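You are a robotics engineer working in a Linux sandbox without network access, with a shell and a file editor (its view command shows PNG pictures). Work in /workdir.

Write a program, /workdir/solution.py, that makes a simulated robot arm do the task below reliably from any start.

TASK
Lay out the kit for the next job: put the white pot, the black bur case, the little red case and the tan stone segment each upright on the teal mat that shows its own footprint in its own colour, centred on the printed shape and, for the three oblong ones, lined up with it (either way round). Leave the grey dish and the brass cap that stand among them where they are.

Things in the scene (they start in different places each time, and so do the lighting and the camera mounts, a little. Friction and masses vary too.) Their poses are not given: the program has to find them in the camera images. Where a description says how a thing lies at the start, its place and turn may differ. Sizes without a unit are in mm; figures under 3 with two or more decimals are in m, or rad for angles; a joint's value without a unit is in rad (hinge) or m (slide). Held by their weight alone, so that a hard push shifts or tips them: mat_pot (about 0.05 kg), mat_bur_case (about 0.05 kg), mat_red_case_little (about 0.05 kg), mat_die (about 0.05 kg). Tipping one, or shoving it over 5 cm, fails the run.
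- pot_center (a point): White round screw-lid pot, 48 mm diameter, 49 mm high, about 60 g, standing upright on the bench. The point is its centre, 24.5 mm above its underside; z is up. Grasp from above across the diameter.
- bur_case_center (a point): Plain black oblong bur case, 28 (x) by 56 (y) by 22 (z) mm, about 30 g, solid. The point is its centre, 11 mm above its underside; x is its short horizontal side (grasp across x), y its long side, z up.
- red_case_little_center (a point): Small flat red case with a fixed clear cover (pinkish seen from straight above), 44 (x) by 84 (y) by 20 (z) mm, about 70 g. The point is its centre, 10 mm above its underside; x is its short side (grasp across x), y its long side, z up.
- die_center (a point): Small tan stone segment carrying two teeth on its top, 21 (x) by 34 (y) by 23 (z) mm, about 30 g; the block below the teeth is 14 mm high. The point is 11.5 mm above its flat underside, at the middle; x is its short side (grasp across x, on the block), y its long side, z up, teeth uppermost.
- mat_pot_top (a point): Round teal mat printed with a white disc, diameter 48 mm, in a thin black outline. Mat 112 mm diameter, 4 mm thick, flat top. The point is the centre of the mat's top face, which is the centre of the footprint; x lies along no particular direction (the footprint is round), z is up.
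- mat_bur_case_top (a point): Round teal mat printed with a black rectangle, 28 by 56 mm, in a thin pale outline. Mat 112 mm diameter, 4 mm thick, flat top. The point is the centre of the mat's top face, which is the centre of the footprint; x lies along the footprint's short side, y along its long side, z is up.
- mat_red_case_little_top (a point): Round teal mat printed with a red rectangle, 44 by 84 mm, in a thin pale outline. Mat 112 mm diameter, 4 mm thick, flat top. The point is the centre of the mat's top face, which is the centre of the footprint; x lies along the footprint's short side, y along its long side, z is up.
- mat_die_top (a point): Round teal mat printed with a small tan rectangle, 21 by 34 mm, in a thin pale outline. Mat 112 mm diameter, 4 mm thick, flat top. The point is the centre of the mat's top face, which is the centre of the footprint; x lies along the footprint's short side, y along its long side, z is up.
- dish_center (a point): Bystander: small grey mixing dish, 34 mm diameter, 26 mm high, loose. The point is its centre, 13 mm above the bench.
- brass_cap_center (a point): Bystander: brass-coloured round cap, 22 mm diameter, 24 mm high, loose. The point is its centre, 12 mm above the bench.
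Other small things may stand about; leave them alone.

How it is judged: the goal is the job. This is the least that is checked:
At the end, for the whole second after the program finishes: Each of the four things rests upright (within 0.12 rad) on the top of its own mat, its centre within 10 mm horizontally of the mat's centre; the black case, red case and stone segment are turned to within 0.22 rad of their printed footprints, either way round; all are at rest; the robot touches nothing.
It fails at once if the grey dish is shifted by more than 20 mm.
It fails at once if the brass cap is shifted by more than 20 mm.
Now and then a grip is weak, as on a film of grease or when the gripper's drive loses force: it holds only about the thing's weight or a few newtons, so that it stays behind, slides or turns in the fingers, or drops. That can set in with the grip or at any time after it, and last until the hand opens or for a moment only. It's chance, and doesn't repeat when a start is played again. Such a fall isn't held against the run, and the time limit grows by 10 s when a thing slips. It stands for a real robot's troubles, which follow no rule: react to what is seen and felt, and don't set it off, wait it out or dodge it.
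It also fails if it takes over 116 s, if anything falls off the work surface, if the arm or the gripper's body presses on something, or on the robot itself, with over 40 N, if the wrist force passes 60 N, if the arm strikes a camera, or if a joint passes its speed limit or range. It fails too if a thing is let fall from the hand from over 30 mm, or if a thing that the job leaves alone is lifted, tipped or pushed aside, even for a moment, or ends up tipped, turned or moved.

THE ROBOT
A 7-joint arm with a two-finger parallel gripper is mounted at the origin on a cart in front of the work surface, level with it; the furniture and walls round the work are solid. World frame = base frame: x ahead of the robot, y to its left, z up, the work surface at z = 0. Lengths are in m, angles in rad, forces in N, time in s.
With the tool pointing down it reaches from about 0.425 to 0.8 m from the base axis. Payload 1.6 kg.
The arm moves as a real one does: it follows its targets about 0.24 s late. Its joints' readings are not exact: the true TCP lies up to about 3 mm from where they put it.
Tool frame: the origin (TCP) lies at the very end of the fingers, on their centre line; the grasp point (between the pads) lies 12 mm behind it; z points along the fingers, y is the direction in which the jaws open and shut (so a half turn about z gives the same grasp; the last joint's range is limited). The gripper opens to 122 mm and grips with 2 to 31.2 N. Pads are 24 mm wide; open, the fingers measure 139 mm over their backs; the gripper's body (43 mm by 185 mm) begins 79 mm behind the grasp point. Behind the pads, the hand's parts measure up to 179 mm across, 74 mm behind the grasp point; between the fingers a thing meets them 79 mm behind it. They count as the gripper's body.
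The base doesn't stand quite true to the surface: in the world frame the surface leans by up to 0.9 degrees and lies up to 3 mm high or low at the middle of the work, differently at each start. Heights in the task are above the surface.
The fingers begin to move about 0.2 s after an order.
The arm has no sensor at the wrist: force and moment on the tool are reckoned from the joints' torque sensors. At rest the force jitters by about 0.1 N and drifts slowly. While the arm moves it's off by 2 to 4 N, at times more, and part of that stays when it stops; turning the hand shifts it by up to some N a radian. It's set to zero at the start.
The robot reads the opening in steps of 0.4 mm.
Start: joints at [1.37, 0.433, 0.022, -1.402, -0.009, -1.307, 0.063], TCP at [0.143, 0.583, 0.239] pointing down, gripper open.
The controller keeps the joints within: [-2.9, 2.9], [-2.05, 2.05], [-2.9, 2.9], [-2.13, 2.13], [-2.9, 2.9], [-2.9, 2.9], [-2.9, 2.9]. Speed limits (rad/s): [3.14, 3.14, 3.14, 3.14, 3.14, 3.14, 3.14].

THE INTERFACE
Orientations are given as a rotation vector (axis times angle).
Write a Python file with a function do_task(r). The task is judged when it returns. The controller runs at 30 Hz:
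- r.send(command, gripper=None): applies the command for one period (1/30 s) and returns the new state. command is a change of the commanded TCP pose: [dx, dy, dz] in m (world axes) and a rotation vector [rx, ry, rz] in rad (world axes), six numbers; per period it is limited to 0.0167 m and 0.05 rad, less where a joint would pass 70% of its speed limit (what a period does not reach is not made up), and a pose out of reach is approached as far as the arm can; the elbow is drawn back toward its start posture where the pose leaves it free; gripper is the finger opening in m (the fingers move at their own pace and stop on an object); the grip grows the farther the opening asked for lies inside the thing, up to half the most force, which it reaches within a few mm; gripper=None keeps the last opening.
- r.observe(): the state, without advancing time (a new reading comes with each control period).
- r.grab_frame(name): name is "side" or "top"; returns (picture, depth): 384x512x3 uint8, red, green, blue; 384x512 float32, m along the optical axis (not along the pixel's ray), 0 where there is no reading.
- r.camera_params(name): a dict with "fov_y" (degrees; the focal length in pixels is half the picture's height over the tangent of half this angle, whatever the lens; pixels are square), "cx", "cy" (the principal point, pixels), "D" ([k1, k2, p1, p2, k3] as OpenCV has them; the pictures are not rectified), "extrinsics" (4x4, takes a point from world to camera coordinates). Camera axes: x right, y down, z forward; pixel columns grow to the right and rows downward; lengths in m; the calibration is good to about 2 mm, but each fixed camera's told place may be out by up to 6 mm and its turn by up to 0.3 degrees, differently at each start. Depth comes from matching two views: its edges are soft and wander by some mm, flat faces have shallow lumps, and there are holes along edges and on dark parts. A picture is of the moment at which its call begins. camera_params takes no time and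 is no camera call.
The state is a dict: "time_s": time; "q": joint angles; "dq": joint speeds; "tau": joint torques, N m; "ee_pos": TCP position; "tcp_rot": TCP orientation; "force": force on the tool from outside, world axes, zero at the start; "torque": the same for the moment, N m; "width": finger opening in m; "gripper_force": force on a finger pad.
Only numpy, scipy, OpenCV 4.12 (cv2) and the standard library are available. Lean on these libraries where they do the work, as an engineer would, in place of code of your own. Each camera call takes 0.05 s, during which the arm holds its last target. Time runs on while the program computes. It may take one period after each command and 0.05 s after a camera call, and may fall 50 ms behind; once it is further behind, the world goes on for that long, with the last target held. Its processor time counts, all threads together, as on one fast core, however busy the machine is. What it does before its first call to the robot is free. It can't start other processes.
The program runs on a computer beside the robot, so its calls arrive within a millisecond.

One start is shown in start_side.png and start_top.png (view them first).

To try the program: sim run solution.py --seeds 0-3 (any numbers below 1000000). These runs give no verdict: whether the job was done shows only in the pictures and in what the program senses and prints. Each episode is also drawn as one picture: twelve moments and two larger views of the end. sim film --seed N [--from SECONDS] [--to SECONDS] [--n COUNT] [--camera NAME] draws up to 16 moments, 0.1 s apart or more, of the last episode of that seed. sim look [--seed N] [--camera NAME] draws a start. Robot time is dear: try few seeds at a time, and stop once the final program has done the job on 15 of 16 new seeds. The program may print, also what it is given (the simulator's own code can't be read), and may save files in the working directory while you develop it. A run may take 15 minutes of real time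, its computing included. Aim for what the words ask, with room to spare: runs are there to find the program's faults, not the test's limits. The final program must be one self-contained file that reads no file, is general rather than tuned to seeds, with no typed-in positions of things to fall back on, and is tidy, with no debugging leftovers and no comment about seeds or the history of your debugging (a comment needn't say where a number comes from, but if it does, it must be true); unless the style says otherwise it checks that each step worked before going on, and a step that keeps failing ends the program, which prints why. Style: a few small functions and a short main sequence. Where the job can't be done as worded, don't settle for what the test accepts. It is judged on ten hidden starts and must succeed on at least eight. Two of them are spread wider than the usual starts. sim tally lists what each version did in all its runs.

View /workdir/start_side.png

View /workdir/start_top.png

```bash
cd /workdir; ls -la; sim --help; sim run --help; sim look --help; sim film --help; nproc; python3 -V
```

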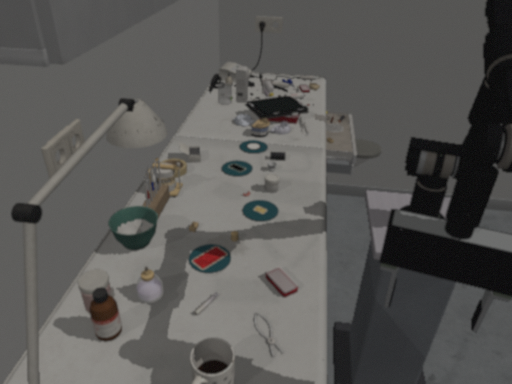

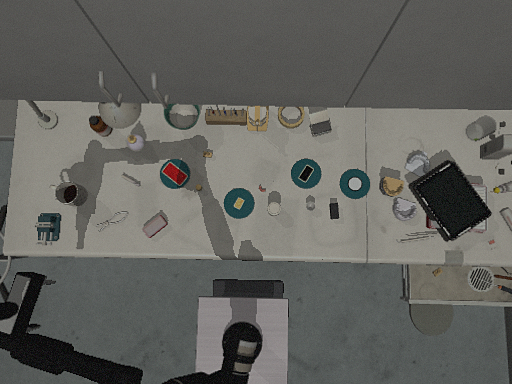

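```text
total 580
drwxr-xr-x  3 agent agent   4096 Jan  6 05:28 .
drwxr-xr-x 23 root  root    4096 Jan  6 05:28 ..
drwxr-xr-x  2 agent agent   4096 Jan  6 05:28 pics
-rw-r--r--  1 agent agent 237798 Jan  1  1970 start_side.png
-rw-r--r--  1 agent agent 336266 Jan  1  1970 start_top.png
usage: sim [-h] {run,look,film,tally} ...

positional arguments:
  {run,look,film,tally}

options:
  -h, --help            show this help message and exit
usage: sim run [-h] [--seeds SEEDS] [--film] program

positional arguments:
  program

options:
  -h, --help     show this help message and exit
  --seeds SEEDS
  --film
usage: sim look [-h] [--seed SEED] [--camera CAMERA]

options:
  -h, --help       show this help message and exit
  --seed SEED
  --camera CAMERA
usage: sim film [-h] [--seed SEED] [--from START] [--to STOP] [--n N]
                [--camera CAMERA]

options:
  -h, --help       show this help message and exit
  --seed SEED
  --from START
  --to STOP
  --n N
  --camera CAMERA
4
Python 3.13.15
```

```bash
cd /workdir; mkdir -p data; cat > probe.py <<'E'
import numpy as np, pickle, time, os
def do_task(r):
    s=r.observe(); d={'s':s}
    for c in ('top','side'):
        d[c]=[r.grab_frame(c) for i in range(6)]
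        d[c+'_p']=r.camera_params(c)
    n=len(os.listdir('data'))
    pickle.dump(d,open('data/p%d.pkl'%n,'wb'))
    print(n,s,d['top_p'],d['side_p'])
E
sim run probe.py --seeds 0-1; ls data pics; sim look --seed 5; sim tally
```

```text
seed 0: ran (1.9 s)
  peaks (forces smoothed over 0.04 s; joint_speed as a share of its limit): {'wrist_N': 0.04, 'joint_speed': 0.0}
  printed:
    1 {'time_s': 0.0, 'q': array([ 1.36948448,  0.43312544,  0.02596212, -1.40205181, -0.00598097,
           -1.30364144,  0.0638787 ]), 'dq': array([-0.00320716, -0.00263162, -0.002513  ,  0.00101761, -0.00063796,
            0.00311766,  0.00056102]), 'tau': array([-2.46797065e-01, -2.61915050e+01, -9.52484573e-01,  1.06938283e+01,
           -4.10084892e-01, -1.15787973e-02,  5.37648641e-02]), 'ee_pos': array([0.14066271, 0.58434128, 0.23806984]), 'tcp_rot': array([-2.46693485e+00, -1.93588858e+00,  1.94327967e-03]), 'force': array([0., 0., 0.]), 'torque': array([-0.00293435, -0.00189805, -0.00441373]), 'gripper_force': 0.0, 'width': 0.121794} {'fov_y': 47.139968958044555, 'cx': 258.4062281714166, 'cy': 189.4149584462041, 'D': array([0.03539706, 0.        , 0.        , 0.        , 0.        ]), 'extrinsics': array([[ 0.00264379, -0.99997501, -0.00655614, -0.01674198],
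           [-0.99186902, -0.00178806, -0.12725032,  0.52432246],
           [ 0.12723542,  0.00683925, -0.99184897,  1.52275664],
           [ 0.        ,  0.        ,  0.        ,  1.        ]])} {'fov_y': 48.645506029029406, 'cx': 251.39817270724197, 'cy': 190.27216528607403, 'D': array([-0.01166787,  0.        ,  0.        ,  0.        ,  0.        ]), 'extrinsics': array([[-0.99411962, -0.10762225, -0.01198475,  0.49558981],
           [-0.04602081,  0.52007591, -0.85287932,  0.09121527],
           [ 0.09802178, -0.84731252, -0.52197053,  1.27183717],
           [ 0.        ,  0.        ,  0.        ,  1.        ]])}
seed 1: ran (1.9 s)
  peaks (forces smoothed over 0.04 s; joint_speed as a share of its limit): {'wrist_N': 0.41, 'joint_speed': 0.01}
  printed:
    0 {'time_s': 0.0, 'q': array([ 1.37466361,  0.43313425,  0.02589414, -1.40208657, -0.0061009 ,
           -1.30397185,  0.06333747]), 'dq': array([ 0.01157173, -0.00375738,  0.01844258,  0.00186629, -0.00350024,
           -0.00117115, -0.00887347]), 'tau': array([ -0.48209761, -25.8541637 ,  -0.92215907,  10.83287937,
            -0.3481081 ,   0.02880561,   0.05677623]), 'ee_pos': array([0.13768414, 0.58493148, 0.23805693]), 'tcp_rot': array([-2.46169862e+00, -1.94312381e+00,  2.25048361e-03]), 'force': array([0., 0., 0.]), 'torque': array([ 0.00435552, -0.00996522,  0.00294831]), 'gripper_force': 0.0, 'width': 0.121794} {'fov_y': 47.139968958044555, 'cx': 258.4062281714166, 'cy': 189.4149584462041, 'D': array([0.03539706, 0.        , 0.        , 0.        , 0.        ]), 'extrinsics': array([[-0.0191683 , -0.99980748,  0.00419388, -0.02242324],
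           [-0.99537179,  0.01868786, -0.0942643 ,  0.49220727],
           [ 0.09416778, -0.00598135, -0.99553837,  1.53204555],
           [ 0.        ,  0.        ,  0.        ,  1.        ]])} {'fov_y': 48.645506029029406, 'cx': 251.39817270724197, 'cy': 190.27216528607403, 'D': array([-0.01166787,  0.        ,  0.        ,  0.        ,  0.        ]), 'extrinsics': array([[-0.99580311, -0.09132993,  0.0059166 ,  0.49290006],
           [-0.05336499,  0.52690596, -0.8482466 ,  0.08808818],
           [ 0.07435281, -0.84500234, -0.52956841,  1.29793422],
           [ 0.        ,  0.        ,  0.        ,  1.        ]])}
2 run
data:
p0.pkl
p1.pkl

pics:
picture: /workdir/pics/look_1.png
version 1, probe.py: 2 runs, on seeds 0-1; peak wrist force 0 N, highest fall 0 mm, largest shift of a thing to be left alone 0 mm
The program as it stands hasn't run.
```

```bash
cd /workdir; cat > v.py <<'E'
import pickle,numpy as np,cv2
for n in (0,1):
    d=pickle.load(open(f'data/p{n}.pkl','rb'))
    for c,(x0,x1,y0,y1) in (('top',(120,400,95,265)),('side',(130,350,120,330))):
        im=np.mean([f[0] for f in d[c]],0); D=np.array([f[1] for f in d[c]]); 
        print(c,np.std([f[0] for f in d[c]],0).mean(), np.median(np.std(D,0)), (D==0).mean(), (D==0).all(0).mean())
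        dp=D.sum(0)/np.maximum((D>0).sum(0),1)
        p=d[c+'_p'];f=192/np.tan(np.radians(p['fov_y']/2))
        u,v=np.meshgrid(np.arange(512),np.arange(384))
        xy=cv2.undistortPoints(np.stack([u,v],-1).reshape(-1,1,2).astype(float),np.array([[f,0,p['cx']],[0,f,p['cy']],[0,0,1]]),p['D']).reshape(384,512,2)
        P=np.dstack([xy*dp[...,None],dp]);T=np.linalg.inv(p['extrinsics']);W=P@T[:3,:3].T+T[:3,3]
        print(T[:3,3])
        h=cv2.applyColorMap(np.clip((W[...,2]+.02)/.08*255,0,255).astype(np.uint8),cv2.COLORMAP_TURBO);h[dp==0]=0
        a=cv2.resize(np.clip(im[y0:y1,x0:x1,::-1]*1.3,0,255).astype(np.uint8),None,fx=4,fy=4,interpolation=cv2.INTER_CUBIC)
        b=cv2.resize(h[y0:y1,x0:x1],None,fx=4,fy=4,interpolation=cv2.INTER_NEAREST)
        cv2.imwrite(f'v{n}{c}.png',np.vstack([a,b]) if c=='top' else np.hstack([a,b]))
E
python3 v.py
```

View /workdir/v0top.png

View /workdir/v1top.png

View /workdir/v0side.png

View /workdir/pics/look_1.png

```text
top 2.4266213502026037 0.0037237415 0.06550852457682292 0.021107991536458332
[ 0.3452301  -0.02245352  1.57170174]
side 0.8255548918251887 0.0037244577 0.08465491400824653 0.02557373046875
[0.39902719 1.0953598  0.75914917]
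top 2.349957265583102 0.003655489 0.06609090169270833 0.023183186848958332
[ 0.32635489 -0.02621856  1.57695504]
side 0.8221132531443076 0.0037268111 0.0888578626844618 0.02801513671875
[0.37220562 1.08354118 0.74759666]
```

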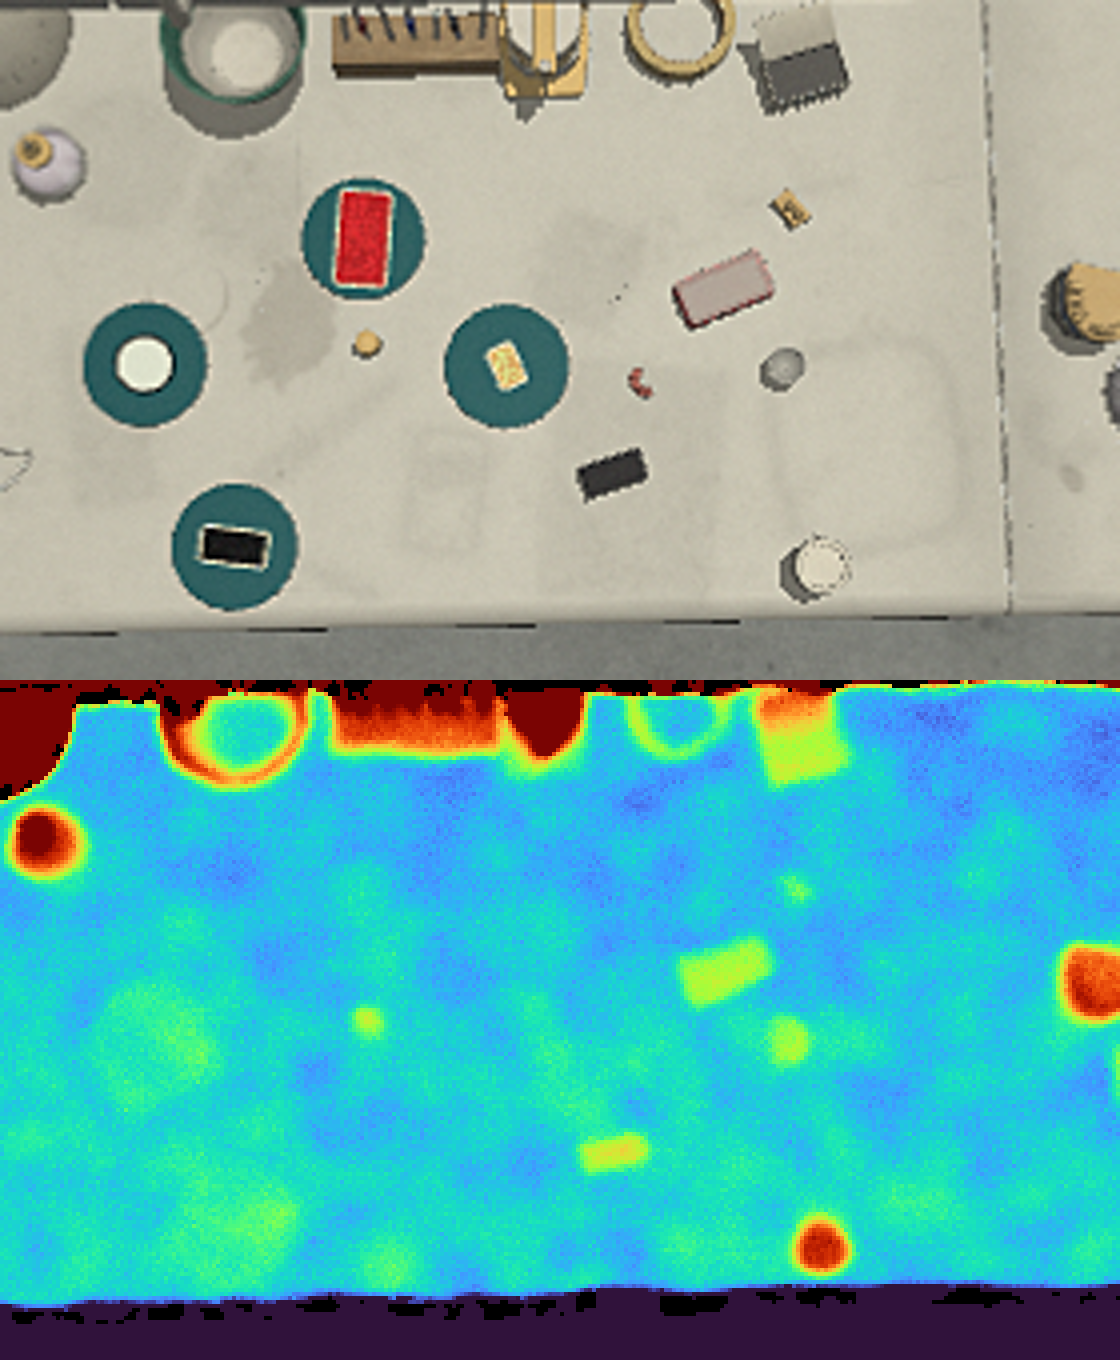

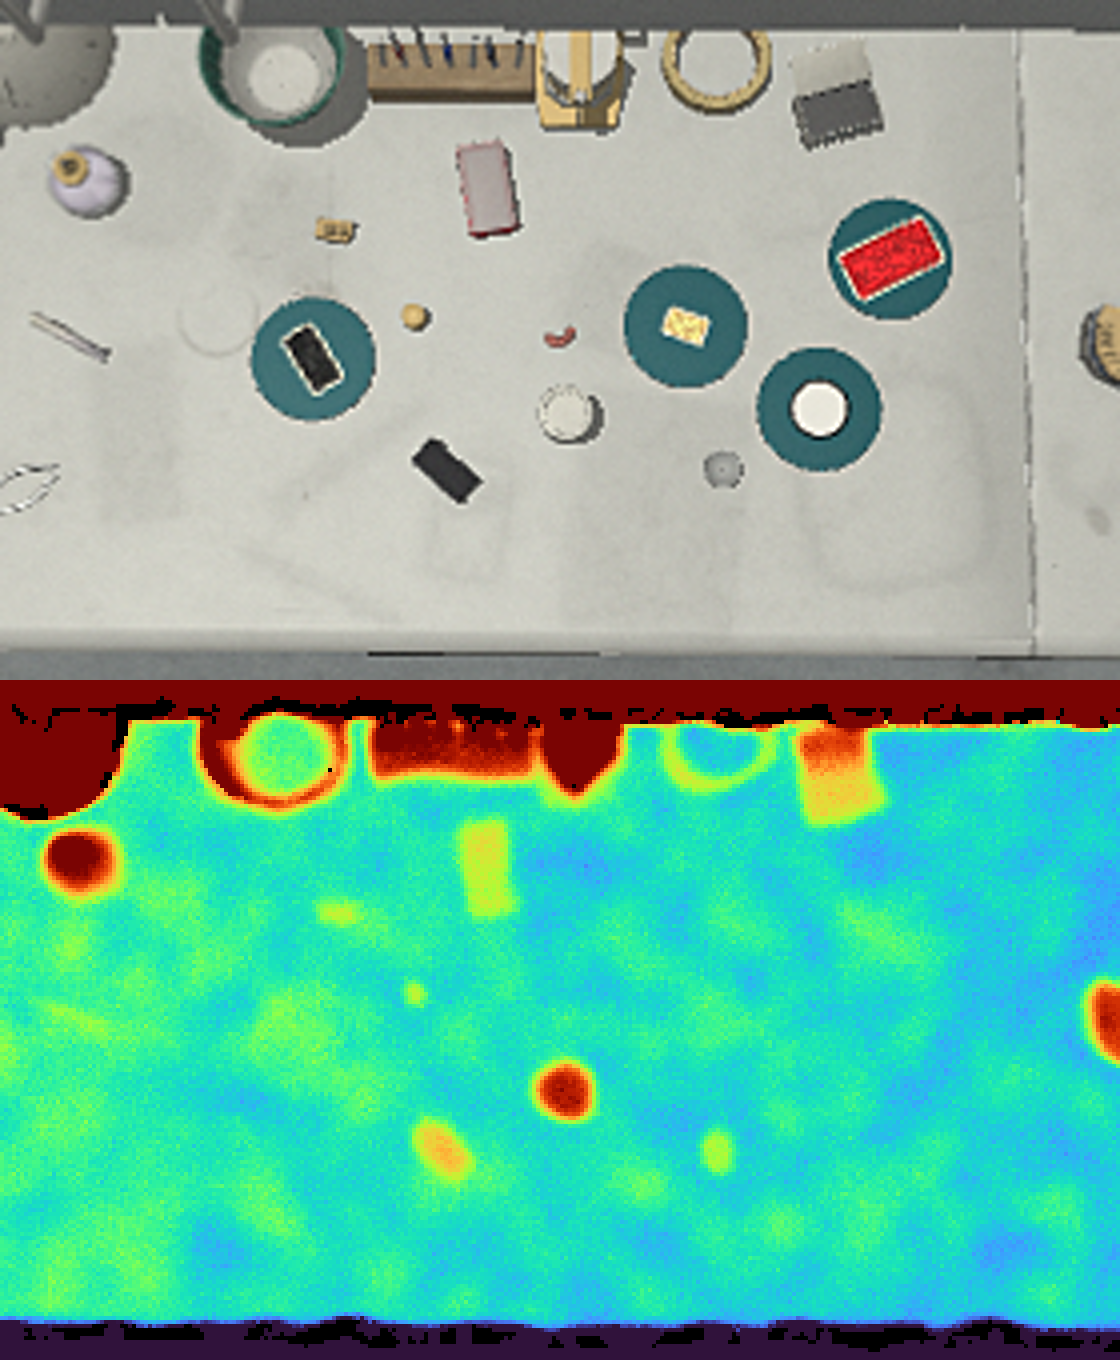

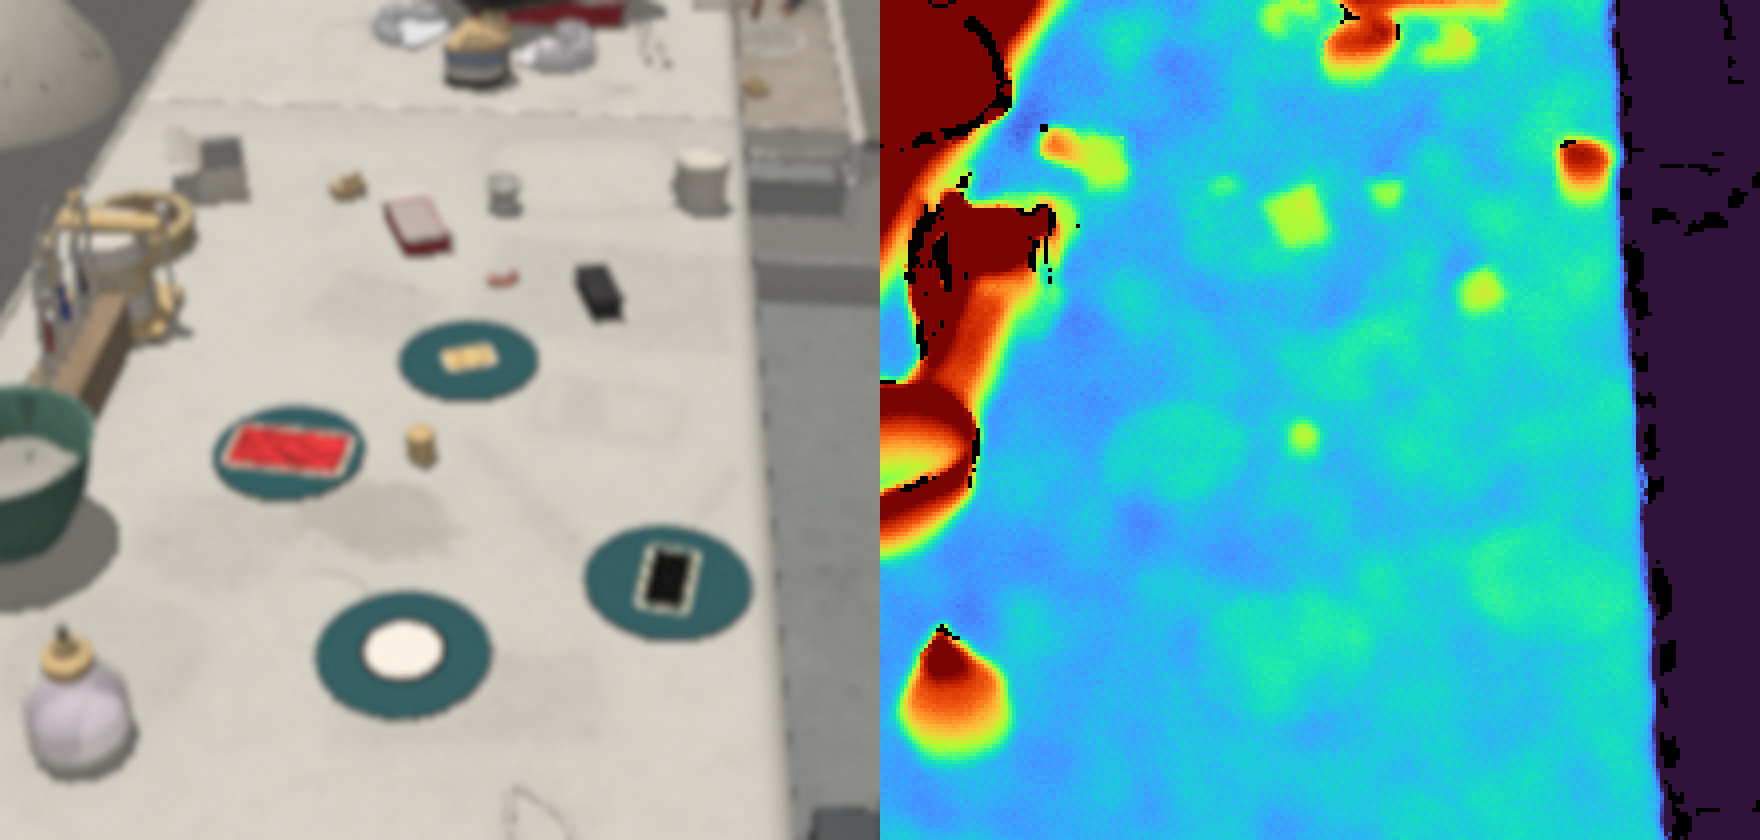

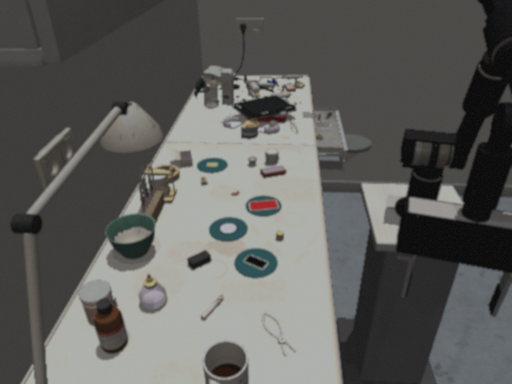

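```bash
cd /workdir; cat > probe2.py <<'E'
import numpy as np, pickle, time, os
from scipy.spatial.transform import Rotation as R
def rot(yaw,tilt=0): return R.from_euler('y',-tilt)*R.from_euler('z',yaw)*R.from_euler('x',np.pi)
def do_task(r):
    s=r.observe(); d={'s':s,'shots':[],'log':[]}
    for c in ('top','side'):
        d[c]=[r.grab_frame(c) for i in range(4)]
        d[c+'_p']=r.camera_params(c)
    st=[s['ee_pos'].copy(),R.from_rotvec(s['tcp_rot'])]
    def go(p,Rr,g=None):
        p=np.array(p);dp=p-st[0];dr=(Rr*st[1].inv()).as_rotvec()
        n=int(max(np.linalg.norm(dp)/.008,np.linalg.norm(dr)/.03,6)*1.5)
        u=np.linspace(0,1,n+1);u=u*u*(3-2*u)
        for k in np.diff(u): d['log'].append(r.send(np.r_[dp*k,dr*k],g))
        for k in range(20): s=r.send(np.zeros(6),g);d['log'].append(s)
        st[:]=p,Rr
        print(round(s['time_s'],2),(s['ee_pos']-p).round(4),(R.from_rotvec(s['tcp_rot'])*Rr.inv()).as_rotvec().round(3),s['q'].round(2),s['force'].round(1),s['width'])
        d['shots'].append((s,{c:[r.grab_frame(c) for i in range(2)] for c in ('top','side')}))
    go([.42,.3,.24],rot(.6),0)
    go([.55,0,.12],rot(0))
    go([.55,0,.12],rot(0),.122)
    go([.55,0,.12],rot(1.57),.122)
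    go([.62,0,.12],rot(0,.7),.122)
    go([.62,0,.12],rot(0,.7),0)
    n=len(os.listdir('data'))
    pickle.dump(d,open('data/m%d.pkl'%n,'wb'))
E
sim run probe2.py --seeds 2; ls data pics
cat > v2.py <<'E'
import pickle,numpy as np,cv2
d=pickle.load(open('data/m2.pkl','rb'))
for c in ('top','side'):
    p=d[c+'_p'];f=192/np.tan(np.radians(p['fov_y']/2));K=np.array([[f,0,p['cx']],[0,f,p['cy']],[0,0,1]]);T=p['extrinsics']
    o=[]
    for s,fr in d['shots']:
        im=np.clip(np.mean([x[0] for x in fr[c]],0)[...,::-1]*1.4,0,255).astype(np.uint8)
        uv=cv2.projectPoints(s['ee_pos'][None],cv2.Rodrigues(T[:3,:3])[0],T[:3,3],K,p['D'])[0].ravel()
        q=cv2.resize(cv2.getRectSubPix(im,(140,140),tuple(uv)),None,fx=4,fy=4,interpolation=cv2.INTER_CUBIC)
        cv2.circle(q,(280,280),2,(0,0,255),-1);o.append(q)
    cv2.imwrite(f'g{c}.png',np.vstack([np.hstack(o[:3]),np.hstack(o[3:])]))
E
python3 v2.py
```

View /workdir/gtop.png

View /workdir/gside.png

```text
seed 2: ran (17.58 s, 0.05 s of it while the program computed)
  peaks (forces smoothed over 0.04 s; joint_speed as a share of its limit): {'wrist_N': 0.94, 'joint_speed': 0.26}
  printed:
    3.53 [ 0.0015  0.     -0.0006] [-0.007 -0.     0.003] [ 0.83  0.31 -0.19 -1.6   0.05 -1.24  0.03] [-0.  -2.6  0.8] 0.000383
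    6.57 [ 0.002   0.0007 -0.0008] [-0.006  0.003  0.006] [ 0.21  0.49 -0.21 -1.67  0.11 -1.   -0.04] [-2.4 -1.8 -0.2] 0.000383
    7.73 [ 0.0008 -0.0011  0.0005] [-0.005  0.002  0.002] [ 0.17  0.47 -0.15 -1.68  0.08 -1.   -0.01] [-2.5 -0.9  0.1] 0.12141099999999999
    11.2 [-0.0005 -0.0013  0.0016] [-0.002 -0.006  0.002] [-0.03  0.42  0.12 -1.74 -0.06 -0.98 -1.46] [ 0.5 -0.6 -0.2] 0.121794
    14.87 [ 0.0008 -0.0011  0.0004] [-0.005  0.002 -0.002] [ 0.23  0.38 -0.21 -2.03  0.62 -0.05 -0.54] [-1.8 -1.  -0.2] 0.121794
    16.03 [ 0.0008 -0.0011  0.0004] [-0.005  0.002 -0.002] [ 0.23  0.38 -0.21 -2.03  0.62 -0.05 -0.54] [-2.1 -0.6  0.2] 0.000383
seed 2 drawn, picture: /workdir/pics/film_3_2.png
1 run
data:
m2.pkl
p0.pkl
p1.pkl

pics:
film_3_2.png
look_1.png
```

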